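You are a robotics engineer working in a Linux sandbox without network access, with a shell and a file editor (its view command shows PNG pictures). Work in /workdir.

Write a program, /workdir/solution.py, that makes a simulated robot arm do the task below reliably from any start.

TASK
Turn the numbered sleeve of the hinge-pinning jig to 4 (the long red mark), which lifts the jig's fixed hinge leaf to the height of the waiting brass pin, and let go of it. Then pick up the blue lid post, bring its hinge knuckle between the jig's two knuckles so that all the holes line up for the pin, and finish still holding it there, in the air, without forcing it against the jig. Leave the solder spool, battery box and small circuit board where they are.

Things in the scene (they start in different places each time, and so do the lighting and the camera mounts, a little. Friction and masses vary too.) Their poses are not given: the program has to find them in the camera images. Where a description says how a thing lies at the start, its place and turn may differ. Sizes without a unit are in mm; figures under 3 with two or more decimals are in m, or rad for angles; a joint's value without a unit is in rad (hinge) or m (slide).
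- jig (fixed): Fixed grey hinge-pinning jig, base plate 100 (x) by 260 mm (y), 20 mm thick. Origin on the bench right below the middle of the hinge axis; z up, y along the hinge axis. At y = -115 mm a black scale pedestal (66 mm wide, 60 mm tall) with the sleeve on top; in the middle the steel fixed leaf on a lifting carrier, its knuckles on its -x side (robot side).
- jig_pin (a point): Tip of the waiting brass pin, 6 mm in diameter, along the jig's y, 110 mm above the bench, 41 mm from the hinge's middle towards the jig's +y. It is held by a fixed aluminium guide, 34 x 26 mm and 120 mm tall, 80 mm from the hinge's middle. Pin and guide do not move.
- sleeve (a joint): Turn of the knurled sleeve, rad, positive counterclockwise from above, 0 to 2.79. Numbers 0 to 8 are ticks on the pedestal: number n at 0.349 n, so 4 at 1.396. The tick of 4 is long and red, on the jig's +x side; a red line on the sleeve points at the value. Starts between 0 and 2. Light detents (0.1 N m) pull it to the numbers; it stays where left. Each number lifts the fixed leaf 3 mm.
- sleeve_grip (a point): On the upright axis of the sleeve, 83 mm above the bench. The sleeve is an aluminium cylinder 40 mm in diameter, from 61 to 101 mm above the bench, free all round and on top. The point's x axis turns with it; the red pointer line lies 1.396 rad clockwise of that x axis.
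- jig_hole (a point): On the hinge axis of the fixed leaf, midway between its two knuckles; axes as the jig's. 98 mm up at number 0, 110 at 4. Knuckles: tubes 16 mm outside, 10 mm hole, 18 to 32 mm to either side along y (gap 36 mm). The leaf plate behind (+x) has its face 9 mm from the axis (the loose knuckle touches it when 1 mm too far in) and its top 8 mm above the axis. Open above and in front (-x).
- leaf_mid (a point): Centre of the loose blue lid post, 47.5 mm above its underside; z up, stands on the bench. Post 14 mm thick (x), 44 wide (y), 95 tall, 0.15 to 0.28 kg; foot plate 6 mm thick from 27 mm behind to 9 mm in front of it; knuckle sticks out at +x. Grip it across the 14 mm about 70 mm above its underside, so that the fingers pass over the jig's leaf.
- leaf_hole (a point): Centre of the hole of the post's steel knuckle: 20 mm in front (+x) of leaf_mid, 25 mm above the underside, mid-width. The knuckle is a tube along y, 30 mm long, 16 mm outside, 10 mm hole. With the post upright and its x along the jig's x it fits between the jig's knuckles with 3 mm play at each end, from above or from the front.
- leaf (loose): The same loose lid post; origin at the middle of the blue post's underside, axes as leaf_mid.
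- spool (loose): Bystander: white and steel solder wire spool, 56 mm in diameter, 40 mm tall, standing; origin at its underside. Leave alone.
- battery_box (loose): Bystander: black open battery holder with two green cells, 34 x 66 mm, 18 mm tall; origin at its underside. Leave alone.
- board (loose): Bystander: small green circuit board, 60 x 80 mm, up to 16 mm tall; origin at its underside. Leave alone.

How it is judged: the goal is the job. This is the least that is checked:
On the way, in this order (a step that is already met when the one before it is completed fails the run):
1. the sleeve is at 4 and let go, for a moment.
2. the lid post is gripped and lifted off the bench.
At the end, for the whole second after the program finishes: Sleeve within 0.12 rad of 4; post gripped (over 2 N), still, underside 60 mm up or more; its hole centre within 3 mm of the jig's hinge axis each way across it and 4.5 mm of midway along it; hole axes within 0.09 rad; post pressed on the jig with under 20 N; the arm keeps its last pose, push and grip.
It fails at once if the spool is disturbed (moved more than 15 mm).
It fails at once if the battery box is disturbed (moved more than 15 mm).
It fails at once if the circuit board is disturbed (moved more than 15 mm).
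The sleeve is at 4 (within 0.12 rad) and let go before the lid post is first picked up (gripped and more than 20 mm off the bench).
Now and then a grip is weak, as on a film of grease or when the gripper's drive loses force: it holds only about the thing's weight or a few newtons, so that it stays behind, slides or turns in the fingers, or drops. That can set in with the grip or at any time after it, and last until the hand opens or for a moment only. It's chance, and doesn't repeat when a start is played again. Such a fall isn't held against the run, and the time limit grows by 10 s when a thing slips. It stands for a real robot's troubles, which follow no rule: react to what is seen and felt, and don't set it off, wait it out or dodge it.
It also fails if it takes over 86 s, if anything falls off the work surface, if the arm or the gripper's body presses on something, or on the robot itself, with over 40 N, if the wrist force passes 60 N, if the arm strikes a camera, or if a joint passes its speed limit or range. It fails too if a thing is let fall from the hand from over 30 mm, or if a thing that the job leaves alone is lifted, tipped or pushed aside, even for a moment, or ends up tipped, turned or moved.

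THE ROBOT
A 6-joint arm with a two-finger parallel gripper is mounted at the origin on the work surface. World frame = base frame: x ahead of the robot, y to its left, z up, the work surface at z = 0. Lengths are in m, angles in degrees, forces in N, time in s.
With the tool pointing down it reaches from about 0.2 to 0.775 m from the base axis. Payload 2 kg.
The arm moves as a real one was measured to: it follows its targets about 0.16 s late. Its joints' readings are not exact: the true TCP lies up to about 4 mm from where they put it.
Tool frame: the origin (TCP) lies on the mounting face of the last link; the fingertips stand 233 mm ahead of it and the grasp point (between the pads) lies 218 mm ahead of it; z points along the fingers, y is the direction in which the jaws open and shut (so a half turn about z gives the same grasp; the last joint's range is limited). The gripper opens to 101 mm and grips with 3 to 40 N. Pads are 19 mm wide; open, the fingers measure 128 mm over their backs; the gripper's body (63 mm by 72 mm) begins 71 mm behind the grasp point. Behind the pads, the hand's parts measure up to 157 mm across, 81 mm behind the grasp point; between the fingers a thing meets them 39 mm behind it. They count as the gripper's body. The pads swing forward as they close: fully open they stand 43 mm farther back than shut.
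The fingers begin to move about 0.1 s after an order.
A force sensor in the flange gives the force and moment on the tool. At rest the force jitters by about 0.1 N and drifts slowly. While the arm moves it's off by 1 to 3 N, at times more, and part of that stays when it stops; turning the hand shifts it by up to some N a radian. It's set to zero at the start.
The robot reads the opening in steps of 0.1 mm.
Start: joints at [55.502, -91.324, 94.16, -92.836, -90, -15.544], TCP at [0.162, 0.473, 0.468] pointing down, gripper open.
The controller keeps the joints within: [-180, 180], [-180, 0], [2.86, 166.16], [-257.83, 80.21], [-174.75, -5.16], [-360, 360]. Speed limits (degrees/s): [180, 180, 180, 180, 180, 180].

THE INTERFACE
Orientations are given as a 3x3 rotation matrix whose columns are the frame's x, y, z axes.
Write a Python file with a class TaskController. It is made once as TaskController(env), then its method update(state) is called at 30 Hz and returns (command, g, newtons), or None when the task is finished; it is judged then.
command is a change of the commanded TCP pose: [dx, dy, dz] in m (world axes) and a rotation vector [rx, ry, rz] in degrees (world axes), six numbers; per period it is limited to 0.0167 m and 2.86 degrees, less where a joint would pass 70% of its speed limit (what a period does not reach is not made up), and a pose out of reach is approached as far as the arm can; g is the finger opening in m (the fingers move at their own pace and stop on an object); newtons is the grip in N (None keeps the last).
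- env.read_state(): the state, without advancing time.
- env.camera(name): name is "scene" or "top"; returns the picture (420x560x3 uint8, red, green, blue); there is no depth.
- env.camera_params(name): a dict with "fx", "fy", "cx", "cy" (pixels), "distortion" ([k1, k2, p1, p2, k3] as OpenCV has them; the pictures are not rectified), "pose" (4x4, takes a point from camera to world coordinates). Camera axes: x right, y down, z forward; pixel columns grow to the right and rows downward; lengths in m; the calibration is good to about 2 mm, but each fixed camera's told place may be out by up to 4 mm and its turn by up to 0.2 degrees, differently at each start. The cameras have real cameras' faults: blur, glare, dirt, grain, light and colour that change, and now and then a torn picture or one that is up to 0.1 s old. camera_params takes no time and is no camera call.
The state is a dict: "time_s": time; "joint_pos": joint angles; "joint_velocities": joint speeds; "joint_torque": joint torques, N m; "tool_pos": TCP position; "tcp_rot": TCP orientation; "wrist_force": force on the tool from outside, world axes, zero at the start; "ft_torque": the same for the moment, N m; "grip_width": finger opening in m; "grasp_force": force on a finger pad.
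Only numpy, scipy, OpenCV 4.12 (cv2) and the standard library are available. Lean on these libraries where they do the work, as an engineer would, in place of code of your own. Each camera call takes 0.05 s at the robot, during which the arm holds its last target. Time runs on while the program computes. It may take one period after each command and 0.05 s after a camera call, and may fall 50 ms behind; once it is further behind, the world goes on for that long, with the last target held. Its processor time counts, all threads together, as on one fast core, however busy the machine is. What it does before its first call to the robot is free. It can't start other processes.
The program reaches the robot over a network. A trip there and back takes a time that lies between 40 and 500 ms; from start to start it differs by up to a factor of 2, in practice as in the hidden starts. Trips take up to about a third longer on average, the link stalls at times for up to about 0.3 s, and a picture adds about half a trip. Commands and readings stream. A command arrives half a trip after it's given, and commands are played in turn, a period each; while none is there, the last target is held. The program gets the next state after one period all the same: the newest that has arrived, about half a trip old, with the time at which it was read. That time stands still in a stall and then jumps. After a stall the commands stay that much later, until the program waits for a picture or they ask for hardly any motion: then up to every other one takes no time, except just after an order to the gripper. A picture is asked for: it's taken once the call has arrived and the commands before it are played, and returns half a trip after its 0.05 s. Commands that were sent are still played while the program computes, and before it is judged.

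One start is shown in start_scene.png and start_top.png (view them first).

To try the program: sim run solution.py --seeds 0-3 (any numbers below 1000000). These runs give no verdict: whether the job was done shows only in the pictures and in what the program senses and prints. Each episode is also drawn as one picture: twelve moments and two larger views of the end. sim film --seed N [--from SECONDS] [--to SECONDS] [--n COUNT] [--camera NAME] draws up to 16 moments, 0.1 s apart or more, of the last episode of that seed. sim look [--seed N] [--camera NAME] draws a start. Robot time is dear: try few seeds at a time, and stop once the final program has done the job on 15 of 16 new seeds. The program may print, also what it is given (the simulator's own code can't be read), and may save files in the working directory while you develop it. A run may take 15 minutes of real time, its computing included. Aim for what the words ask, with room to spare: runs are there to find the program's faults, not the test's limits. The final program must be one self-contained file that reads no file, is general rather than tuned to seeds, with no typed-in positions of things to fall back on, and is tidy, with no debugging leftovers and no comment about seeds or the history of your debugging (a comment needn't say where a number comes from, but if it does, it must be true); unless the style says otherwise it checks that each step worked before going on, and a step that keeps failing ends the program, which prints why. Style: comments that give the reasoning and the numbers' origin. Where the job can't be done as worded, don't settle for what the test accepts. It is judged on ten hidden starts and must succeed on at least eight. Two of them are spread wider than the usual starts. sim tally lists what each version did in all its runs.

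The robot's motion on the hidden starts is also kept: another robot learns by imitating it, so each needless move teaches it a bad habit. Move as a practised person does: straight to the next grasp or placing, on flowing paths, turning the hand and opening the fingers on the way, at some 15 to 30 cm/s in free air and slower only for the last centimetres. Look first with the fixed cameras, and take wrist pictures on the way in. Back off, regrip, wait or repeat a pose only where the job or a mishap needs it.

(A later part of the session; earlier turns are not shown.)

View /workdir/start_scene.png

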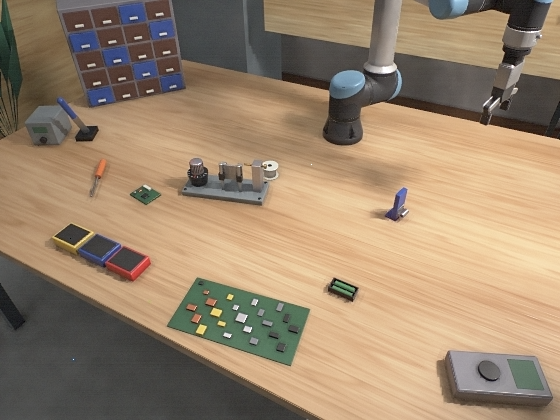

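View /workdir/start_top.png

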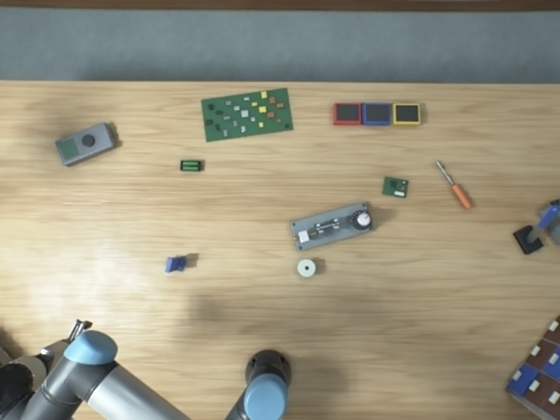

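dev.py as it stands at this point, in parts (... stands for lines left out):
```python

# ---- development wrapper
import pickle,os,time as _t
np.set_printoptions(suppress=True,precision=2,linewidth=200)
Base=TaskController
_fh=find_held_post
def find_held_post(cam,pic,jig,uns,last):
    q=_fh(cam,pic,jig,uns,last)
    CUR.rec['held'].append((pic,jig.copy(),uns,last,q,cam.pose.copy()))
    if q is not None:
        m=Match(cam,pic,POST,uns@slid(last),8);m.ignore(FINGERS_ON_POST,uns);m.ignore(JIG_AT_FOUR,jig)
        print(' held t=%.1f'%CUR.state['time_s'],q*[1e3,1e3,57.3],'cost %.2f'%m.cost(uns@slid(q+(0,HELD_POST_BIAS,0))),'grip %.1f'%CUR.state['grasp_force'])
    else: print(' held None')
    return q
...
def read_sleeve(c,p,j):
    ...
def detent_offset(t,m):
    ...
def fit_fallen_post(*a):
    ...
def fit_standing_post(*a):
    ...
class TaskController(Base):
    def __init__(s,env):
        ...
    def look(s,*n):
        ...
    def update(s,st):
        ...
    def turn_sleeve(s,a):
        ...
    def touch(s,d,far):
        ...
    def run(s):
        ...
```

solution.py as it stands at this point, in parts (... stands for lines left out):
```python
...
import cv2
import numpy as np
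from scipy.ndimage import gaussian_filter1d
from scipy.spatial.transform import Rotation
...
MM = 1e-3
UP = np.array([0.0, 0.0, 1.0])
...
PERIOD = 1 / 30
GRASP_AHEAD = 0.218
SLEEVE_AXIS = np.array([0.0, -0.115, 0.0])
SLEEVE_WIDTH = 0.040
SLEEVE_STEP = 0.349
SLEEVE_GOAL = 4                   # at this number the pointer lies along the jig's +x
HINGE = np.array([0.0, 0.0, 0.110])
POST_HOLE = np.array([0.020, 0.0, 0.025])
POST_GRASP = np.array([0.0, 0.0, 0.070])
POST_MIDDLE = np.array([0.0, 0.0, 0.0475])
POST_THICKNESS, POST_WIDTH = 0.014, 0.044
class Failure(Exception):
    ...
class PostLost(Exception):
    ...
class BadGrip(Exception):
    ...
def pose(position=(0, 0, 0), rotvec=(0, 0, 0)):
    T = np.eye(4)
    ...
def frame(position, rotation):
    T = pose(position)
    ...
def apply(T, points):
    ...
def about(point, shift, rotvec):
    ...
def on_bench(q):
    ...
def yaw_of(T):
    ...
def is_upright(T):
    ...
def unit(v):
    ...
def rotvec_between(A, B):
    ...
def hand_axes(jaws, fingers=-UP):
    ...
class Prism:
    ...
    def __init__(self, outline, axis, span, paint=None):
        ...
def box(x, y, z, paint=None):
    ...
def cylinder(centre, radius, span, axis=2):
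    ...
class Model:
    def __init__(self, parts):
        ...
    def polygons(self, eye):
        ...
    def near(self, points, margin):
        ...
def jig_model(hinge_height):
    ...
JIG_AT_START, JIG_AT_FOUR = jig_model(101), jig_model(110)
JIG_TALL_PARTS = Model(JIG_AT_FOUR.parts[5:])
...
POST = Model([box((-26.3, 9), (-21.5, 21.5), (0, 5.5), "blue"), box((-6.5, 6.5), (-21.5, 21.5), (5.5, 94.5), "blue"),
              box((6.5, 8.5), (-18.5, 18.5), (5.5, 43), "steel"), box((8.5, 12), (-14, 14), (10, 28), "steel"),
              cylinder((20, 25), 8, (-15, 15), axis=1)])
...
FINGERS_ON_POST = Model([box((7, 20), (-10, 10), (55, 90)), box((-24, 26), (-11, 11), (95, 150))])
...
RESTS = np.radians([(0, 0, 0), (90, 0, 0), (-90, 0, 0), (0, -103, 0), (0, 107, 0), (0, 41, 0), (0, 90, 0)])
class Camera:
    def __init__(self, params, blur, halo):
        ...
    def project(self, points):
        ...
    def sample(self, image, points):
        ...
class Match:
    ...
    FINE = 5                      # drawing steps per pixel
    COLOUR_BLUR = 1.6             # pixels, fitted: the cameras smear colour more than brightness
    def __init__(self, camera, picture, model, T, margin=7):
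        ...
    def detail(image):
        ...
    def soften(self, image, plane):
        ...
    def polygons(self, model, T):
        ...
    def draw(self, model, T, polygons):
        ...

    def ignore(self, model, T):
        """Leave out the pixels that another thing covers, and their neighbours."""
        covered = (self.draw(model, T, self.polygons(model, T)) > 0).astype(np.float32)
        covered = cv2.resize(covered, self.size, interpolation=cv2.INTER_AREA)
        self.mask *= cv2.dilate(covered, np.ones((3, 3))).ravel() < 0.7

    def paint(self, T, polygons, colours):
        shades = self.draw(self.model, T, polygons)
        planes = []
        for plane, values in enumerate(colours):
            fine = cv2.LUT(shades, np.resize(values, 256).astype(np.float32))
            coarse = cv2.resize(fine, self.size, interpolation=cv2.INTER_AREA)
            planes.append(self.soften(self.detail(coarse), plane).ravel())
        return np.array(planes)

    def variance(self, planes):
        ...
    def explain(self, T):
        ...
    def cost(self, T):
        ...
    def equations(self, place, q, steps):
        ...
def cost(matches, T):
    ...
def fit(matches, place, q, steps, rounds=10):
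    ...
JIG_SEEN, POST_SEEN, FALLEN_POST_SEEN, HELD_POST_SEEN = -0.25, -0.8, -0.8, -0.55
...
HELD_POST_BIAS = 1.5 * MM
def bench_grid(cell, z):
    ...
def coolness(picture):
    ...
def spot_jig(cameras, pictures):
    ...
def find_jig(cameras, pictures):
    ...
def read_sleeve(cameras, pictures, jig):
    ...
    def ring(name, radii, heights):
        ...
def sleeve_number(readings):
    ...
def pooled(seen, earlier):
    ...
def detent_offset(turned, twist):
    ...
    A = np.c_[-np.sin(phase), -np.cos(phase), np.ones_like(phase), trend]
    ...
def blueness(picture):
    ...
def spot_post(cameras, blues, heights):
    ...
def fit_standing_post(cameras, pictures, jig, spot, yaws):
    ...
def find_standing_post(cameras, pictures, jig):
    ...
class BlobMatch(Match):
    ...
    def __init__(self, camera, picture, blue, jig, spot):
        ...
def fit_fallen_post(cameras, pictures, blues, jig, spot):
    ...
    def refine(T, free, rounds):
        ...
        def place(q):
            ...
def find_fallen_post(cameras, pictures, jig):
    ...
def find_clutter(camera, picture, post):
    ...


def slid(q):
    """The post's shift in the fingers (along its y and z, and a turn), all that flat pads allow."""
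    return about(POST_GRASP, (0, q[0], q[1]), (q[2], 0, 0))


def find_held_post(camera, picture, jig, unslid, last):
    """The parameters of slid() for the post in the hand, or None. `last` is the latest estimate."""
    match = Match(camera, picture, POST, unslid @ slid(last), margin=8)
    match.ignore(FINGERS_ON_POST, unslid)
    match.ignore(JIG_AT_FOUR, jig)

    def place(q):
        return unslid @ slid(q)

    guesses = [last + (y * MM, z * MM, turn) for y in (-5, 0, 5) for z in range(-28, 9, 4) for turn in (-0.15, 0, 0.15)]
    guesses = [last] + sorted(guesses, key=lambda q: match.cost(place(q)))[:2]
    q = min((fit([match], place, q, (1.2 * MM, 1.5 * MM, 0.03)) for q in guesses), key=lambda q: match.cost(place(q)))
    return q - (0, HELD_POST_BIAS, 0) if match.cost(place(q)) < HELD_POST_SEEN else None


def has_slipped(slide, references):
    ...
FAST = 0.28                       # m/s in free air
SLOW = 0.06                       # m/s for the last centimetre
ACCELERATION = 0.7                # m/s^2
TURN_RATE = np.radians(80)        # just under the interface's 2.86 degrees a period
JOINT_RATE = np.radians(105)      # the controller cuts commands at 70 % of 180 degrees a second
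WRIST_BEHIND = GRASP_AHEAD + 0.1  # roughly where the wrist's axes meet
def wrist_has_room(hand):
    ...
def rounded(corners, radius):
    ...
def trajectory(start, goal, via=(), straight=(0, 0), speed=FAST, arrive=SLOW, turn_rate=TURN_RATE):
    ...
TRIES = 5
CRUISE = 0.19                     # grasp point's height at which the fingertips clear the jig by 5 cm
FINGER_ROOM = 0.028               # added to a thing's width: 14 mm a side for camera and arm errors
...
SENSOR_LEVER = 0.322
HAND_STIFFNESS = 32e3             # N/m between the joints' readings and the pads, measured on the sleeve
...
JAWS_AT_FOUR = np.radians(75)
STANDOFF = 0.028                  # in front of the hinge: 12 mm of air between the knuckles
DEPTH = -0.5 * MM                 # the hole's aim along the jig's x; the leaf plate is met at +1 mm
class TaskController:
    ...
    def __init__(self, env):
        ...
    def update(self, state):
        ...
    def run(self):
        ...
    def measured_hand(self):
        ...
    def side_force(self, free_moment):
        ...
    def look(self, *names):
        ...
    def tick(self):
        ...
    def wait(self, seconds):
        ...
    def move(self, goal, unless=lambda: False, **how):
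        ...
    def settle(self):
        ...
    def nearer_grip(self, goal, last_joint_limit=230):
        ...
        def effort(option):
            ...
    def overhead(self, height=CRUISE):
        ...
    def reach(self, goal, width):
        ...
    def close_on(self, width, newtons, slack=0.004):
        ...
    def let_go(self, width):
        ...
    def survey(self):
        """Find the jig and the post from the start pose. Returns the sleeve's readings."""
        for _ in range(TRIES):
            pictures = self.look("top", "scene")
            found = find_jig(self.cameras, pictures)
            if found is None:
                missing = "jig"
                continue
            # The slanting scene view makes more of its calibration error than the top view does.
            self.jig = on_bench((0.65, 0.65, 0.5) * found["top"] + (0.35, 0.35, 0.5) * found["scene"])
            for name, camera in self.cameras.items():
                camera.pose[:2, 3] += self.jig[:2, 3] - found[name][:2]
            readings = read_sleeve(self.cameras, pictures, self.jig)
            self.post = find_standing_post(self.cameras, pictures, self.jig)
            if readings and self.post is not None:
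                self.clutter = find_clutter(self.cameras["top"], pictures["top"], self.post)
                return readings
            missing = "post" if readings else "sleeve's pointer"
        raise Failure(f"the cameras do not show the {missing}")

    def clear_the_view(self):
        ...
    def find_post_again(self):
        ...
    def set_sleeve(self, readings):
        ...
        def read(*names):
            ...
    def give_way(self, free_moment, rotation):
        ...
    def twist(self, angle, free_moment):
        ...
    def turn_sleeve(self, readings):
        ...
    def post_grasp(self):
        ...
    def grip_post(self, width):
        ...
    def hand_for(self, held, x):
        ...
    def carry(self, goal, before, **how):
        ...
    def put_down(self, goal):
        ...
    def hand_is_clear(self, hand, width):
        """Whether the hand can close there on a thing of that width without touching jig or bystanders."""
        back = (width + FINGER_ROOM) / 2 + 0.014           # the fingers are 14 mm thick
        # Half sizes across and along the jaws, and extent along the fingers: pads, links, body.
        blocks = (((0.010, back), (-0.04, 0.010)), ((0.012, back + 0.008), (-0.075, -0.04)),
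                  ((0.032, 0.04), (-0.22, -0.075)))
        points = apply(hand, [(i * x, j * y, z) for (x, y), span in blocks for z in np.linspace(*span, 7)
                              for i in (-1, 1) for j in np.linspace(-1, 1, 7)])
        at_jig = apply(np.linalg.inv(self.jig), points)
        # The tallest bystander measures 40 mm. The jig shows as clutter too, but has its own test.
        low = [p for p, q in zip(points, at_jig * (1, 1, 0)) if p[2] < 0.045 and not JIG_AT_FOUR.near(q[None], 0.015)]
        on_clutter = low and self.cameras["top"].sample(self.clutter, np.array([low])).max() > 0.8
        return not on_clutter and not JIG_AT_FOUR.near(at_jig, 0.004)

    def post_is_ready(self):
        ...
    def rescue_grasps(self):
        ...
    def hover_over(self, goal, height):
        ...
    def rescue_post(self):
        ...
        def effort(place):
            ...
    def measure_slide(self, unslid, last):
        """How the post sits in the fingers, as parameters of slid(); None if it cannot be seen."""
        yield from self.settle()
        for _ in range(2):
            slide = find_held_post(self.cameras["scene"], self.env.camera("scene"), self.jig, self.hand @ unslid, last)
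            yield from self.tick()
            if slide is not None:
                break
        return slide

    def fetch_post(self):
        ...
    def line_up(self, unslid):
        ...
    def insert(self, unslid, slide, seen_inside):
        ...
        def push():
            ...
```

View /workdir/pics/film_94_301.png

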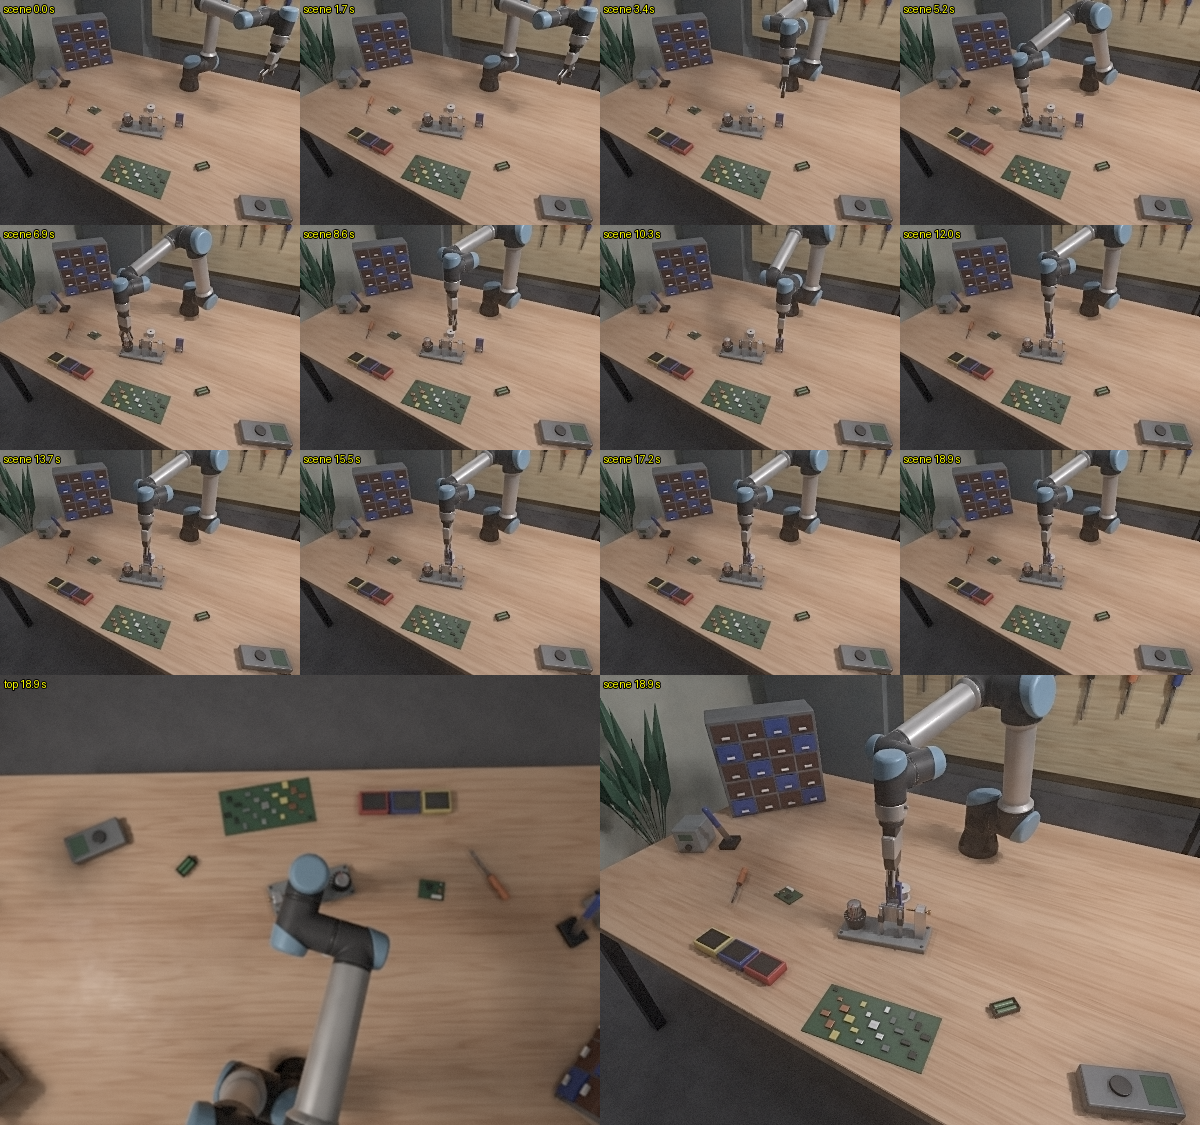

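```bash
cd /workdir && sim run x.py --seeds 301
```

```text
seed 301: ran (27.87 s, 0.85 s of it while the program computed)
  peaks (forces smoothed over 0.04 s; joint_speed as a share of its limit): {'wrist_N': 18.27, 'joint_speed': 0.44}
  printed:
     sleeve ['top', 'scene'] [41.] t=0.0
     clicks amp 0.130 res 0.015 -2.1
     jig [573.01 -35.14] 15 shift [-2.06  4.51] post [447.31 119.26] 17
     sleeve ['top'] [78.] t=9.5
     held t=12.2 [-0.11  1.32  0.44] cost -1.12 grip 33.0
     held t=13.8 [ 0.2  -2.34 -0.53] cost -0.63 grip 33.0
    Recovering: the post does not sit right in the hinge.
     held t=15.1 [-0.16  1.22  0.48] cost -1.11 grip 33.0
     held t=16.9 [ 0.22 -2.4  -0.38] cost -0.63 grip 33.0
    Done: the sleeve is at 4 and the post is held in line with the pin.
     finished t=17.3
     TRUE x -0.4 y -0.5 (play 6.3) z -0.6
     rec 99356262
seed 301 drawn, picture: /workdir/pics/film_95_301.png
1 run
```

```bash
cd /workdir && cat > v301.py <<'EOF'
import pickle,numpy as np,cv2
from solution import *
r=pickle.load(open('data/r99356262.pkl','rb'))
bg=r['pics'][0][1]['scene']
cam=Camera(r['cp']['scene'],.55,.6)
t=[]
for pic,jig,uns,last,q,cp in r['held'][:2]:
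    cam.pose=cp
    c=cam.project(apply(uns,POST_MIDDLE)).astype(int)
    for p in (bg,pic):
        t.append(cv2.resize(p[c[1]-35:c[1]+35,c[0]-30:c[0]+30],None,fx=6,fy=6,interpolation=cv2.INTER_CUBIC))
cv2.imwrite('v.png',np.hstack(t)[...,::-1])
EOF
python3 v301.py; ls data/r*.pkl | wc -l; python3 - <<'EOF'
import pickle,glob,os
for f in sorted(glob.glob('/workdir/data/r*.pkl'),key=os.path.getmtime):
    try:
        r=pickle.load(open(f,'rb'));print(os.path.basename(f),len(r.get('held',[])),len(r['held'][0]) if r.get('held') else None,r.get('true'), round(r['cp']['top']['pose'][0,3],5))
    except Exception as e: print(f,e)
EOF
```

View /workdir/v.png

```text
43
r0.pkl 2 6 None 0.43506
r1.pkl 3 6 None 0.44041
r2.pkl 3 6 None 0.42538
r3.pkl 2 6 None 0.44832
r26810236.pkl 2 6 (np.float64(-0.7059367343737035), np.float64(-0.5605303232001284), np.float64(-2.0917747211795445)) 0.42268
r42967238.pkl 2 6 (np.float64(-0.818965841719655), np.float64(-0.12180386506177143), np.float64(-0.45110257931525233)) 0.4343
r60278259.pkl 2 6 (np.float64(-0.15805202476114122), np.float64(-0.07824271709863373), np.float64(-0.14570931521237807)) 0.42603
r23477263.pkl 4 6 (np.float64(-0.5427270253536949), np.float64(-1.0549448972526299), np.float64(-1.5091893365480264)) 0.46235
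r34431000.pkl 0 None None 0.43344
r9985229.pkl 2 6 (np.float64(-0.6628416247759967), np.float64(-1.1189059945690023), np.float64(-3.438672618982351)) 0.461
r23957314.pkl 2 6 (np.float64(0.00703038291742375), np.float64(-0.5942795494187731), np.float64(0.08057598530595822)) 0.4324
r63405435.pkl 8 6 (np.float64(-0.32664351078612497), np.float64(-0.09102093125707733), np.float64(0.35785293555120923)) 0.45634
r9985236.pkl 2 6 (np.float64(-0.7155641863447799), np.float64(-1.0966998042104465), np.float64(-1.0969525921391394)) 0.461
r34431312.pkl 2 6 (np.float64(-0.3469186619364728), np.float64(0.034998610280642106), np.float64(1.028875477349498)) 0.43344
r63405266.pkl 2 6 (np.float64(-0.602055334211929), nan, nan) 0.45634
r23957368.pkl 3 6 (np.float64(0.015098437110162788), np.float64(-0.5435411868943953), np.float64(0.7493826342965191)) 0.4324
r49851241.pkl 2 6 (np.float64(-0.5478496106860753), np.float64(0.11177529255994911), np.float64(0.666819557935983)) 0.44499
r86598253.pkl 2 6 (np.float64(-0.1103441668085583), np.float64(-0.7069436289892732), np.float64(-0.2700809424614805)) 0.45866
r57917251.pkl 2 6 (np.float64(-0.3711126616717815), np.float64(0.5446430435969563), np.float64(0.316538831083669)) 0.45579
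r6646274.pkl 2 6 (np.float64(-0.15637913748836518), np.float64(0.5181788132380845), np.float64(0.6150809292690065)) 0.43066
r44443172.pkl 0 None None 0.44444
r67201182.pkl 0 None None 0.43672
r35059191.pkl 0 None None 0.46351
r69207664.pkl 0 None None 0.45692
r67201383.pkl 2 6 None 0.43672
r35059411.pkl 2 6 None 0.46351
r69207679.pkl 0 None None 0.45692
r1845415.pkl 3 6 None 0.43018
r62439452.pkl 1 6 None 0.45624
r66656797.pkl 3 6 None 0.45667
r69207798.pkl 0 None None 0.45692
r44443701.pkl 2 6 None 0.44444
r73003210.pkl 2 6 None 0.4473
r73799485.pkl 2 6 None 0.44738
r44443574.pkl 2 6 None 0.44444
r66656193.pkl 1 6 None 0.45667
r62439628.pkl 3 6 None 0.45624
r73003455.pkl 4 6 None 0.4473
r31205227.pkl 2 6 (np.float64(-0.807256532592769), np.float64(-1.2097639777412117), np.float64(-0.0759409889515581)) 0.45312
r39871242.pkl 2 6 (np.float64(-1.0398679077223139), np.float64(-0.652730883462491), np.float64(-0.21644644988768036)) 0.44399
r39281253.pkl 2 6 (np.float64(-0.6267527045265513), np.float64(0.9565637531562856), np.float64(0.13428284346054298)) 0.46393
r50453261.pkl 2 6 (np.float64(-0.5120231991401314), np.float64(0.761679780221534), np.float64(0.4674778601886631)) 0.44505
r99356262.pkl 4 6 (np.float64(-0.4215601804068896), np.float64(-0.5431744387167148), np.float64(-0.5601967358839133)) 0.42994
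```

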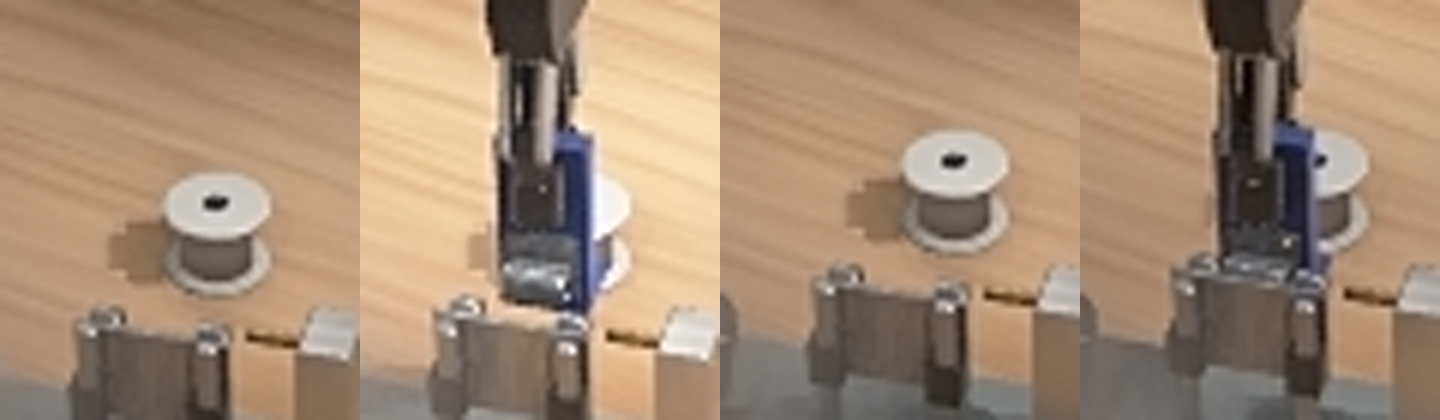

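```bash
cd /workdir && cat > m1.py <<'EOF'
import pickle,glob,os,numpy as np,cv2,sys
import solution as S
from solution import *
np.set_printoptions(suppress=True,precision=1,linewidth=200)
def held(camera,picture,jig,unslid,last,clutter,er):
    match = Match(camera, picture, POST, unslid @ slid(last), margin=8)
    match.ignore(FINGERS_ON_POST, unslid)
    match.ignore(JIG_AT_FOUR, jig)
    if clutter is not None:
        c=clutter.copy()
        outline = cv2.convexHull(np.round(camera.project(apply(unslid@slid(last), POST.points))).astype(np.int32))
        inside=cv2.fillConvexPoly(np.zeros_like(c), outline, 1)
        if er: inside=cv2.erode(inside,np.ones((er,er)))
        (u,v),(w,h)=match.corner,match.size
        match.mask*=1-(c*(1-inside))[v:v+h,u:u+w].ravel()
    place=lambda q:unslid@slid(q)
    guesses = [last + (y * MM, z * MM, turn) for y in (-5, 0, 5) for z in range(-28, 9, 4) for turn in (-0.15, 0, 0.15)]
    guesses = [last] + sorted(guesses, key=lambda q: match.cost(place(q)))[:2]
    q = min((fit([match], place, q, (1.2 * MM, 1.5 * MM, 0.03)) for q in guesses), key=lambda q: match.cost(place(q)))
    return np.r_[(q-(0,HELD_POST_BIAS,0))*[1e3,1e3,57.3],10*match.cost(place(q))]
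seen=set();allr=[]
for f in sorted(glob.glob('data/r*.pkl'),key=os.path.getmtime)[::-1]:
    r=pickle.load(open(f,'rb'));k=round(r['cp']['top']['pose'][0,3],5)
    if len(r.get('held',[]))<2 or k in seen: continue
    seen.add(k)
    bg=r['pics'][0][1]['scene'];cam=Camera(r['cp']['scene'],.55,.6)
    cl=cv2.dilate((coolness(bg)>0.2).astype(np.float32),np.ones((3,3)))
    row=[]
    for pic,jig,uns,last,q,cp in r['held'][-2:]:
        cam.pose=cp
        if uns.shape!=(4,4):continue
        row.append([held(cam,pic,jig,uns,np.zeros(3),c,e) for c,e in((None,0),(cl,0),(cl,5))])
    row=np.array(row);allr.append(row)
    print(os.path.basename(f)[:10].ljust(10),*[f"{row[0,j]}{row[1,j]} |" for j in range(3)])
a=np.array(allr)
for j in range(3): print(j,'front sd',a[:,0,j].std(0),'diff mean',(a[:,1,j]-a[:,0,j]).mean(0),'sd',(a[:,1,j]-a[:,0,j]).std(0),'worst',a[:,:,j,3].max(0))
EOF
python3 m1.py
```

```text
r99356262. [ -0.2   1.    0.5 -11. ][ 0.2 -2.4 -0.4 -6.3] | [ -0.3   2.1   0.5 -14.7][  0.   -2.5  -0.2 -11.9] | [ -0.4   1.4   0.2 -15.9][ -0.1  -2.3   0.  -12.5] |
r50453261. [ -0.1   1.6   0.1 -18.2][ -0.2   6.8   2.6 -14.4] | [ -0.2   1.7   0.3 -21.1][ -0.2   1.4   1.5 -18. ] | [ -0.    0.6   0.2 -21.1][ -0.1  -0.3   1.7 -20.4] |
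r39281253. [-0.8  1.  -0.2 -8.4][-0.6 -0.2  0.3 -8.9] | [ -0.4   1.7  -0.  -10.7][ -0.6  -0.1   0.4 -10.5] | [ -0.1   1.3  -0.5 -10.8][ -0.6  -0.1   0.4 -10.5] |
r39871242. [ -0.8   0.9   1.3 -16.5][ -0.5  -1.    2.1 -12. ] | [ -0.9   1.1   1.3 -19. ][ -0.7  -0.5   2.3 -16.6] | [ -0.9  -1.2   1.6 -20.1][ -0.8  -1.9   1.7 -18.7] |
r31205227. [ -0.1   2.3   1.1 -11.3][ -0.9   1.1   1.8 -11.3] | [  0.1   2.1   1.1 -16. ][ -0.8   1.9   2.2 -16.8] | [ -0.3   2.3   1.3 -17.5][ -1.    1.7   1.8 -19.1] |
r73003455. [ -1.    2.    1.1 -17.3][ -0.9  -0.    0.7 -20.3] | [ -1.    1.7   1.2 -20.8][ -1.   -0.1   1.  -20.4] | [ -1.    1.7   1.2 -20.8][ -1.   -0.1   1.  -20.4] |
r62439628. [  0.3   0.7   0.2 -19.5][  0.6   0.4  -0.7 -20. ] | [  0.3   0.7   0.2 -19.6][  0.6   0.5  -0.6 -20. ] | [  0.3   0.7   0.2 -19.6][  0.6   0.5  -0.6 -20. ] |
r44443574. [  2.1  -2.3   0.6 -15.3][  2.5  -2.5  -0.3 -23.8] | [  2.1  -2.1   0.6 -19.5][  2.4  -2.6  -0.1 -24.2] | [  2.3  -2.1   0.5 -22.8][  2.3  -2.7  -0.  -24.4] |
r73799485. [ -0.4   1.1   0.7 -20.9][  0.4   0.3  -0.6 -21.7] | [ -0.3   1.1   0.6 -21. ][  0.4   0.3  -0.6 -21.9] | [ -0.3   1.1   0.6 -21. ][  0.4   0.3  -0.6 -21.9] |
r66656797. [  3.    0.1   0.2 -21.5][  3.1   0.2  -0.1 -19.3] | [  3.    0.1   0.2 -21.5][  3.1   0.3   0.  -19.6] | [  3.    0.1   0.2 -21.5][  3.1   0.3   0.  -19.6] |
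r1845415.p [ -1.5   0.5   0.6 -19.4][ -1.8  -0.6   0.4 -18.7] | [ -1.5   0.6   0.6 -19.4][ -1.8  -0.6   0.4 -18.9] | [ -1.5   0.6   0.6 -19.4][ -1.8  -0.6   0.4 -18.9] |
r35059411. [ -1.   -0.5   0.7 -19.3][ -0.4  -1.2  -0.7 -21.2] | [ -0.9  -0.6   0.7 -19.3][ -0.4  -1.2  -0.6 -21.3] | [ -0.9  -0.6   0.7 -19.3][ -0.4  -1.2  -0.6 -21.3] |
r67201383. [  1.6  -1.1  -0.5 -11.4][ -0.1  -2.6   0.5 -11.5] | [  2.2  -0.9  -1.  -15.6][  0.5  -2.4   0.2 -17. ] | [  2.   -1.1  -1.  -16.3][  0.5  -2.4   0.2 -17. ] |
r6646274.p [ -0.3  -1.1   0.5 -17.8][ -0.3  -1.7   0.3 -16.8] | [ -0.2  -0.9   0.5 -20.4][ -0.3  -1.6   0.4 -22.3] | [ -0.2  -0.9   0.5 -20.4][ -0.3  -1.6   0.4 -22.3] |
r57917251. [  0.1  -1.8  -0.3 -17.2][ -0.1  -1.4   0.6 -18.5] | [ -0.   -1.7  -0.2 -17.3][ -0.1  -1.3   0.6 -18.8] | [ -0.   -1.7  -0.2 -17.3][ -0.1  -1.3   0.6 -18.8] |
r86598253. [  0.6   1.8   1.  -12.6][  0.3   0.1   0.5 -12.3] | [  0.7   1.6   0.8 -19. ][  0.5  -0.1   0.6 -19.8] | [  0.6   1.    1.2 -19.8][  0.5  -0.2   0.4 -20.8] |
r49851241. [  0.4   0.4   0.4 -17.5][  0.3  -0.4   0.3 -17. ] | [  0.4   0.4   0.4 -17.8][  0.3  -0.5   0.4 -18.4] | [  0.4   0.4   0.4 -17.8][  0.3  -0.5   0.4 -18.4] |
r23957368. [  2.5  -0.2   0.9 -19.5][  2.3   0.4   0.4 -15.6] | [  2.6  -0.1   0.6 -23.5][  2.4   0.6   0.1 -22.4] | [  2.6  -0.4   0.7 -23.1][  2.4   0.2  -0.  -23.4] |
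r63405266. [  0.7  -0.8  -0.5 -14.4][  0.1  -3.    0.3 -18.4] | [  0.7  -0.8  -0.5 -14.4][  0.1  -3.    0.3 -18.4] | [  0.7  -0.8  -0.5 -14.4][  0.1  -3.    0.3 -18.4] |
r34431312. [  0.4   0.3   0.7 -15.7][  0.7  -1.5   0.6 -18.3] | [  0.1  -0.1   0.8 -18. ][  0.8  -1.5   0.6 -18.3] | [  0.1  -0.1   0.8 -18. ][  0.8  -1.5   0.6 -18.3] |
r9985236.p [  0.4   2.2   1.7 -14.7][  0.7   0.3  -0.1 -19.9] | [  0.5   2.2   1.6 -20.8][  0.7   0.3  -0.1 -20. ] | [  0.5   2.2   1.6 -20.8][  0.6   0.4   0.1 -20. ] |
r23477263. [  0.6   1.5   1.5 -10.8][  0.8   0.7   1.7 -10.5] | [  0.6   1.2   1.2 -14.7][  0.7   0.8   1.7 -15.8] | [  0.8   0.7   0.7 -15.5][  0.8  -0.2   1.4 -16.4] |
r60278259. [ -1.5   0.8  -0.5 -15.8][ -1.7   0.4   0.2 -18. ] | [ -1.4   0.6  -0.5 -21.3][ -1.8   0.2   0.4 -21. ] | [ -1.4   0.7  -0.5 -21.4][ -1.8   0.2   0.4 -21. ] |
r42967238. [  2.6   0.5   0.3 -14.7][  2.3  -0.8   0.3 -14.4] | [  2.6   0.4   0.3 -18. ][  2.4  -0.7   0.2 -17.7] | [  2.7   0.4   0.3 -18.8][  2.5  -0.7   0.2 -19.7] |
r26810236. [ -0.3   1.9   1.1 -14.3][ -0.1   1.    0.7 -21.8] | [ -0.3   2.    1.2 -22.1][ -0.2   1.    0.7 -22.3] | [ -0.2   1.9   1.  -22.4][ -0.1   0.9   0.8 -22.4] |
r3.pkl     [ -0.9   0.3   0.7 -20.4][ -0.6  -1.1   0.4 -20.6] | [ -0.9   0.3   0.6 -20.4][ -0.5  -1.1   0.3 -20.6] | [ -0.9   0.3   0.6 -20.4][ -0.5  -1.1   0.3 -20.6] |
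r2.pkl     [ -2.7  -3.3  -0.1 -15.4][ -2.6  -3.2  -0.5 -16.2] | [ -2.8  -3.3  -0.2 -17.8][ -2.6  -3.   -0.5 -18.8] | [ -2.8  -3.3  -0.2 -17.8][ -2.6  -3.   -0.5 -18.8] |
r1.pkl     [  3.   -0.6  -0.5 -20.2][  2.7  -1.1  -1.2 -20.5] | [  3.1  -0.5  -0.5 -20.4][  2.7  -1.1  -1.3 -20.6] | [  3.1  -0.5  -0.5 -20.4][  2.7  -1.1  -1.2 -20.6] |
r0.pkl     [ -2.6   1.5   0.9 -22.1][ -2.4   1.8   0.1 -20.2] | [ -2.4   1.5   0.7 -22.3][ -2.3   1.9   0.1 -20.4] | [ -2.4   1.6   0.7 -22.3][ -2.3   2.   -0.1 -20.5] |
0 front sd [1.5 1.4 0.6 3.5] diff mean [-0.  -0.7 -0.1 -0.5] sd [0.5 1.4 0.9 3.1] worst [-8.4 -6.3]
1 front sd [1.5 1.3 0.6 2.8] diff mean [-0.  -0.9 -0.1 -0.2] sd [0.5 1.  0.7 1.7] worst [-10.7 -10.5]
2 front sd [1.5 1.3 0.6 2.7] diff mean [-0.1 -0.9 -0.1 -0.3] sd [0.4 0.9 0.7 1.4] worst [-10.8 -10.5]
```

```bash
cd /workdir && cp solution.py solution_prev.py && python3 - <<'EOF'
s=open('solution.py').read()
def rep(a,b):
    global s
    assert s.count(a)==1,(s.count(a),a)
    s=s.replace(a,b)
rep('''    def paint(self, T, polygons, colours):
''','''    def ignore_behind(self, clutter, T):
        """Leave out the pixels marked in `clutter`, unless they lie well inside the model's outline at pose T."""
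        (u, v), (w, h) = self.corner, self.size
        outline = cv2.convexHull(np.round(self.camera.project(apply(T, self.model.points))).astype(np.int32))
        inside = cv2.erode(cv2.fillConvexPoly(np.zeros_like(clutter), outline, 1), np.ones((5, 5)))
        self.mask *= (clutter <= inside)[v:v + h, u:u + w].ravel()

    def paint(self, T, polygons, colours):
''')
rep('''def find_held_post(camera, picture, jig, unslid, last):''','''def find_held_post(camera, picture, clutter, jig, unslid, last):''')
rep('''    match.ignore(JIG_AT_FOUR, jig)

    def place(q):
        return unslid @ slid(q)
''','''    match.ignore(JIG_AT_FOUR, jig)
    match.ignore_behind(clutter, unslid @ slid(last))      # a bystander may show right beside the post

    def place(q):
        return unslid @ slid(q)
''')
rep('''                self.clutter = find_clutter(self.cameras["top"], pictures["top"], self.post)
''','''                self.clutter = {name: find_clutter(self.cameras[name], pictures[name], self.post) for name in pictures}
''')
rep('''self.cameras["top"].sample(self.clutter, np''','''self.cameras["top"].sample(self.clutter["top"], np''')
rep('''            slide = find_held_post(self.cameras["scene"], self.env.camera("scene"), self.jig, self.hand @ unslid, last)
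''','''            slide = find_held_post(self.cameras["scene"], self.env.camera("scene"), self.clutter["scene"],
                                   self.jig, self.hand @ unslid, last)
''')
open('solution.py','w').write(s)
d=open('dev.py').read()
d=d.replace("def find_held_post(cam,pic,jig,uns,last):\n    q=_fh(cam,pic,jig,uns,last)","def find_held_post(cam,pic,cl,jig,uns,last):\n    q=_fh(cam,pic,cl,jig,uns,last)").replace("m.ignore(JIG_AT_FOUR,jig)\n","m.ignore(JIG_AT_FOUR,jig);m.ignore_behind(cl,uns@slid(last))\n")
open('dev.py','w').write(d)
EOF
awk 'length>120{print FNR": "length}' solution.py
cat > m2.py <<'EOF'
import pickle,glob,os,numpy as np,cv2
import solution as N, solution_prev as O
np.set_printoptions(suppress=True,precision=1,linewidth=200)
k=np.array([1e3,1e3,57.3]);n=0;fake=[]
for f in sorted(glob.glob('data/r*.pkl'),key=os.path.getmtime):
    r=pickle.load(open(f,'rb'))
    cam=N.Camera(r['cp']['scene'],.55,.6)
    cl=cv2.dilate((N.coolness(r['pics'][0][1]['scene'])>0.2).astype(np.float32),np.ones((3,3)))
    for i,(pic,jig,uns,last,q,cp) in enumerate(r.get('held',[])):
        cam.pose=cp;n+=1
        a=O.find_held_post(cam,pic,jig,uns,np.zeros(3));b=N.find_held_post(cam,pic,cl,jig,uns,np.zeros(3))
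        if a is None or b is None or np.abs((a-b)*k).max()>1.5 or a[1]<-3.3e-3: print(f,i,a if a is None else a*k,b if b is None else b*k)
        # pretend that the hand is 10 mm higher than it is: must read as a 10 mm slide
        c=N.find_held_post(cam,pic,cl,jig,N.pose(0.01*N.UP)@uns,np.zeros(3))
        fake.append(np.nan if c is None or b is None else (c-b)[1]*1e3)
print(n,np.sort(fake))
EOF
python3 m2.py
```

```text
data/r2.pkl 1 [-2.7 -3.3 -0.1] [-2.8 -3.3 -0.2]
data/r63405435.pkl 3 [-0.  -3.4  0.4] [-0.  -3.4  0.4]
data/r63405435.pkl 5 [ 0.1 -3.4 -0. ] [ 0.1 -3.4 -0. ]
data/r23957368.pkl 0 [ 2.4 -3.3  0.4] [ 2.5 -4.  -0. ]
data/r1845415.pkl 0 None None
data/r73003210.pkl 1 [ -0.8 -34.6   0.1] [ -0.8 -35.   -0.2]
data/r66656193.pkl 0 [ -1.3 -12.9  -0.2] [ -1.4 -12.2   0.3]
data/r73003455.pkl 1 [ -0.7 -11.    0.3] [ -0.7 -11.    0.2]
data/r39871242.pkl 0 [-0.8  0.9  1.3] [-0.9 -1.2  1.6]
data/r50453261.pkl 1 [-0.2  6.8  2.6] [-0.1 -0.3  1.7]
88 [-10.9 -10.6 -10.6 -10.6 -10.6 -10.6 -10.5 -10.4 -10.4 -10.3 -10.3 -10.2 -10.2 -10.2 -10.2 -10.2 -10.2 -10.1 -10.1 -10.1 -10.1 -10.1 -10.1 -10.1 -10.1 -10.1 -10.1 -10.  -10.  -10.  -10.  -10.  -10.
 -10.  -10.  -10.   -9.9  -9.9  -9.9  -9.9  -9.9  -9.9  -9.9  -9.9  -9.9  -9.9  -9.9  -9.9  -9.8  -9.8  -9.8  -9.8  -9.8  -9.8  -9.8  -9.8  -9.8  -9.8  -9.8  -9.8  -9.7  -9.7  -9.7  -9.7  -9.7  -9.7
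  -9.7  -9.7  -9.7  -9.6  -9.6  -9.6  -9.6  -9.6  -9.6  -9.5  -9.4  -9.4  -9.3  -9.2  -9.1  -9.1  -9.   -8.9  -8.9  -8.8  44.1   nan]
```

```bash
cd /workdir && sim run solution.py --seeds 400-407 | grep -v "drawn\|printed"
```

```text
seed 400: ran (16.03 s, 0.75 s of it while the program computed)
  peaks (forces smoothed over 0.04 s; joint_speed as a share of its limit): {'wrist_N': 18.13, 'joint_speed': 0.35}
    Done: the sleeve is at 4 and the post is held in line with the pin.
seed 401: ran (18.24 s, 0.68 s of it while the program computed)
  peaks (forces smoothed over 0.04 s; joint_speed as a share of its limit): {'wrist_N': 7.89, 'joint_speed': 0.34}
    Done: the sleeve is at 4 and the post is held in line with the pin.
seed 402: ran (16.59 s, 0.87 s of it while the program computed)
  peaks (forces smoothed over 0.04 s; joint_speed as a share of its limit): {'wrist_N': 22.44, 'joint_speed': 0.34}
    Done: the sleeve is at 4 and the post is held in line with the pin.
seed 403: ran (17.2 s, 0.61 s of it while the program computed)
  peaks (forces smoothed over 0.04 s; joint_speed as a share of its limit): {'wrist_N': 16.09, 'joint_speed': 0.37}
    Done: the sleeve is at 4 and the post is held in line with the pin.
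seed 404: ran (16.64 s, 0.69 s of it while the program computed)
  peaks (forces smoothed over 0.04 s; joint_speed as a share of its limit): {'wrist_N': 18.23, 'joint_speed': 0.48}
    Done: the sleeve is at 4 and the post is held in line with the pin.
seed 405: ran (17.75 s, 0.84 s of it while the program computed)
  peaks (forces smoothed over 0.04 s; joint_speed as a share of its limit): {'wrist_N': 26.19, 'joint_speed': 0.47}
    Done: the sleeve is at 4 and the post is held in line with the pin.
seed 406: ran (17.45 s, 0.86 s of it while the program computed)
  peaks (forces smoothed over 0.04 s; joint_speed as a share of its limit): {'wrist_N': 17.62, 'joint_speed': 0.4}
    Done: the sleeve is at 4 and the post is held in line with the pin.
seed 407: ran (20.22 s, 0.64 s of it while the program computed)
  peaks (forces smoothed over 0.04 s; joint_speed as a share of its limit): {'wrist_N': 18.39, 'joint_speed': 0.51}
    Done: the sleeve is at 4 and the post is held in line with the pin.
8 run
```

```bash
cd /workdir && sim run solution.py --seeds 408-415 | grep -v "drawn\|printed"; ls pics/*_4[01]?.png
```

```text
seed 408: ran (17.58 s, 0.72 s of it while the program computed)
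  peaks (forces smoothed over 0.04 s; joint_speed as a share of its limit): {'wrist_N': 10.41, 'joint_speed': 0.47}
    Done: the sleeve is at 4 and the post is held in line with the pin.
seed 409: ran (18.06 s, 0.84 s of it while the program computed)
  peaks (forces smoothed over 0.04 s; joint_speed as a share of its limit): {'wrist_N': 10.6, 'joint_speed': 0.36}
    Done: the sleeve is at 4 and the post is held in line with the pin.
seed 410: ran (16.63 s, 0.52 s of it while the program computed)
  peaks (forces smoothed over 0.04 s; joint_speed as a share of its limit): {'wrist_N': 19.76, 'joint_speed': 0.37}
    Done: the sleeve is at 4 and the post is held in line with the pin.
seed 411: ran (15.96 s, 0.76 s of it while the program computed)
  peaks (forces smoothed over 0.04 s; joint_speed as a share of its limit): {'wrist_N': 12.3, 'joint_speed': 0.53}
    Done: the sleeve is at 4 and the post is held in line with the pin.
seed 412: ran (29.14 s, 1.18 s of it while the program computed)
  peaks (forces smoothed over 0.04 s; joint_speed as a share of its limit): {'wrist_N': 13.46, 'joint_speed': 0.5}
    Recovering: the grip gave way, so the post goes back to be gripped afresh.
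    Recovering: the grip gave way, so the post goes back to be gripped afresh.
    Done: the sleeve is at 4 and the post is held in line with the pin.
seed 413: ran (17.81 s, 1.02 s of it while the program computed)
  peaks (forces smoothed over 0.04 s; joint_speed as a share of its limit): {'wrist_N': 18.54, 'joint_speed': 0.41}
    Done: the sleeve is at 4 and the post is held in line with the pin.
seed 414: ran (18.59 s, 0.62 s of it while the program computed)
  peaks (forces smoothed over 0.04 s; joint_speed as a share of its limit): {'wrist_N': 22.3, 'joint_speed': 0.52}
    Done: the sleeve is at 4 and the post is held in line with the pin.
seed 415: ran (16.23 s, 0.74 s of it while the program computed)
  peaks (forces smoothed over 0.04 s; joint_speed as a share of its limit): {'wrist_N': 19.0, 'joint_speed': 0.41}
    Done: the sleeve is at 4 and the post is held in line with the pin.
8 run
pics/film_103_400.png
pics/film_103_401.png
pics/film_103_402.png
pics/film_103_403.png
pics/film_103_404.png
pics/film_103_405.png
pics/film_103_406.png
pics/film_103_407.png
pics/film_111_408.png
pics/film_111_409.png
pics/film_111_410.png
pics/film_111_411.png
pics/film_111_412.png
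pics/film_111_413.png
pics/film_111_414.png
pics/film_111_415.png
```

```bash
cd /workdir && python3 - <<'EOF'
import cv2,glob,numpy as np
fs=sorted(glob.glob('pics/film_1[01][31]_4[01]?.png'),key=lambda f:f[-7:])
t=[]
for f in fs:
    im=cv2.imread(f)[675:,600:];p=im.astype(float)+8
    b=((p[...,0]/p[...,2]>1.25)&(p[...,0]/p[...,1]>1.25)).astype(np.float32)
    m=np.zeros_like(b);m[170:290,215:400]=1
    s=cv2.GaussianBlur(b*m,(0,0),4);y,x=np.unravel_index(s.argmax(),s.shape)
    c=cv2.resize(im[y-28:y+52,x-62:x+43],None,fx=4,fy=4,interpolation=cv2.INTER_CUBIC)
    cv2.putText(c,f[-7:-4],(4,20),0,.7,(0,255,255),2);t.append(c)
cv2.imwrite('v.png',np.vstack([np.hstack(t[i:i+4]) for i in range(0,16,4)]))
EOF
sim tally | tail -25
```

View /workdir/v.png

View /workdir/pics/film_111_412.png

```text
versions 1-6: 61 runs
version 7, x.py: 4 runs, on seeds 16-19; peak wrist force 19 N, highest fall 68 mm, largest shift of a thing to be left alone 0 mm
version 8, x.py: 4 runs, on seeds 16-19; peak wrist force 19 N, highest fall 68 mm, largest shift of a thing to be left alone 0 mm
version 9, x.py: 3 runs, on seeds 20-22; peak wrist force 31 N, highest fall 41 mm, largest shift of a thing to be left alone 0 mm
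version 10, x.py: 2 runs, on seeds 18-19; peak wrist force 19 N, highest fall 66 mm, largest shift of a thing to be left alone 3 mm
version 11, x.py: 2 runs, on seeds 20-21; peak wrist force 63 N, highest fall 41 mm, largest shift of a thing to be left alone 2 mm
version 12, x.py: 2 runs, on seeds 23-24; peak wrist force 16 N, highest fall 76 mm, largest shift of a thing to be left alone 0 mm
version 13, x.py: 1 runs, on seeds 18; peak wrist force 19 N, highest fall 35 mm, largest shift of a thing to be left alone 0 mm
version 14, x.py: 2 runs, on seeds 20-21; peak wrist force 18 N, highest fall 49 mm, largest shift of a thing to be left alone 0 mm
version 15, x.py: 1 runs, on seeds 24; peak wrist force 10 N, highest fall 41 mm, largest shift of a thing to be left alone 0 mm
version 16, x.py: 5 runs, on seeds 200-203,301; peak wrist force 18 N, highest fall 0 mm, largest shift of a thing to be left alone 0 mm
version 17, solution.py: 8 runs, on seeds 300-307; peak wrist force 24 N, highest fall 0 mm, largest shift of a thing to be left alone 0 mm
version 18, solution.py as it stands: 16 runs, on seeds 400-415; peak wrist force 26 N, highest fall 0 mm, largest shift of a thing to be left alone 0 mm
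```

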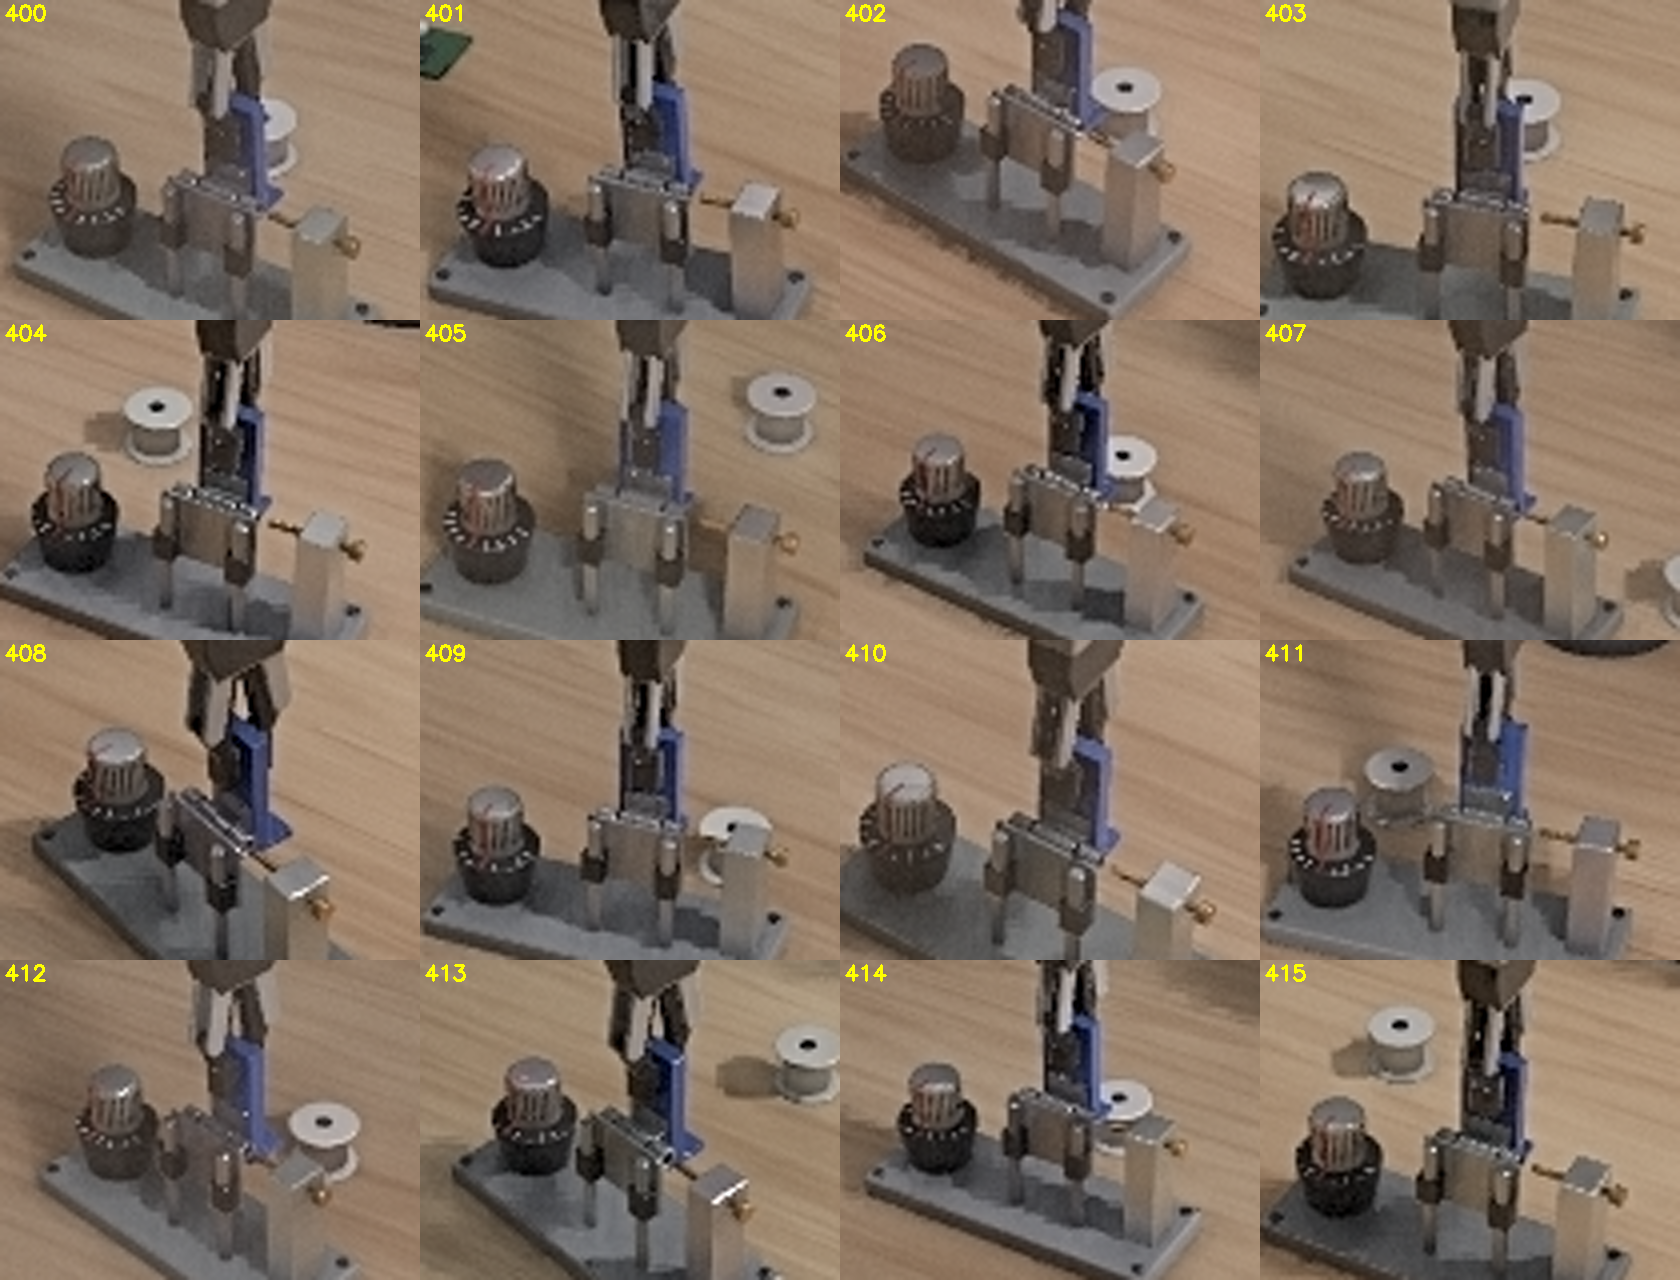

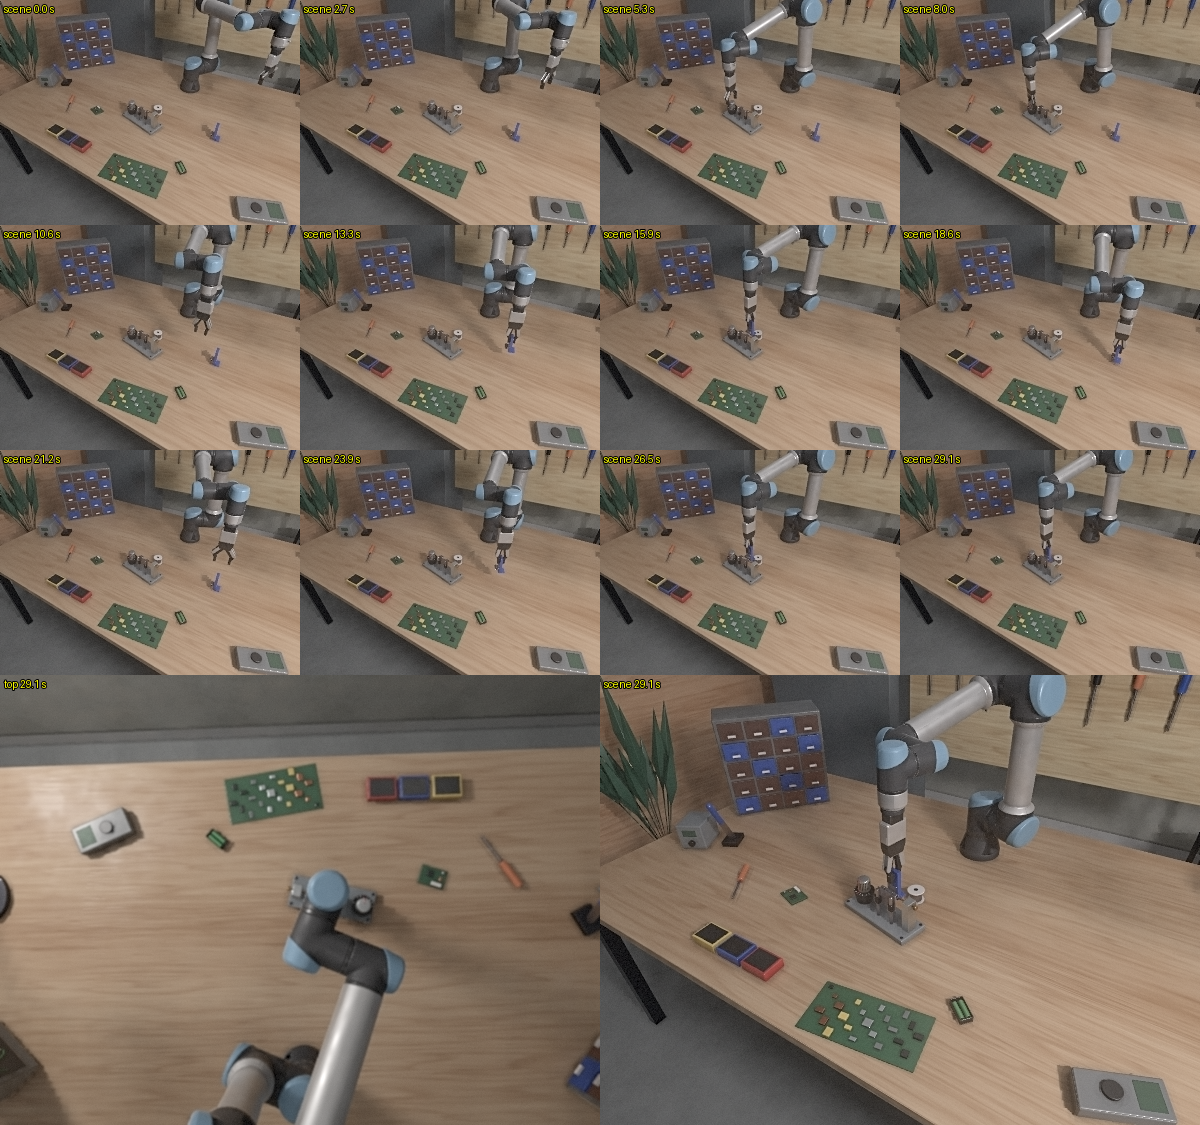

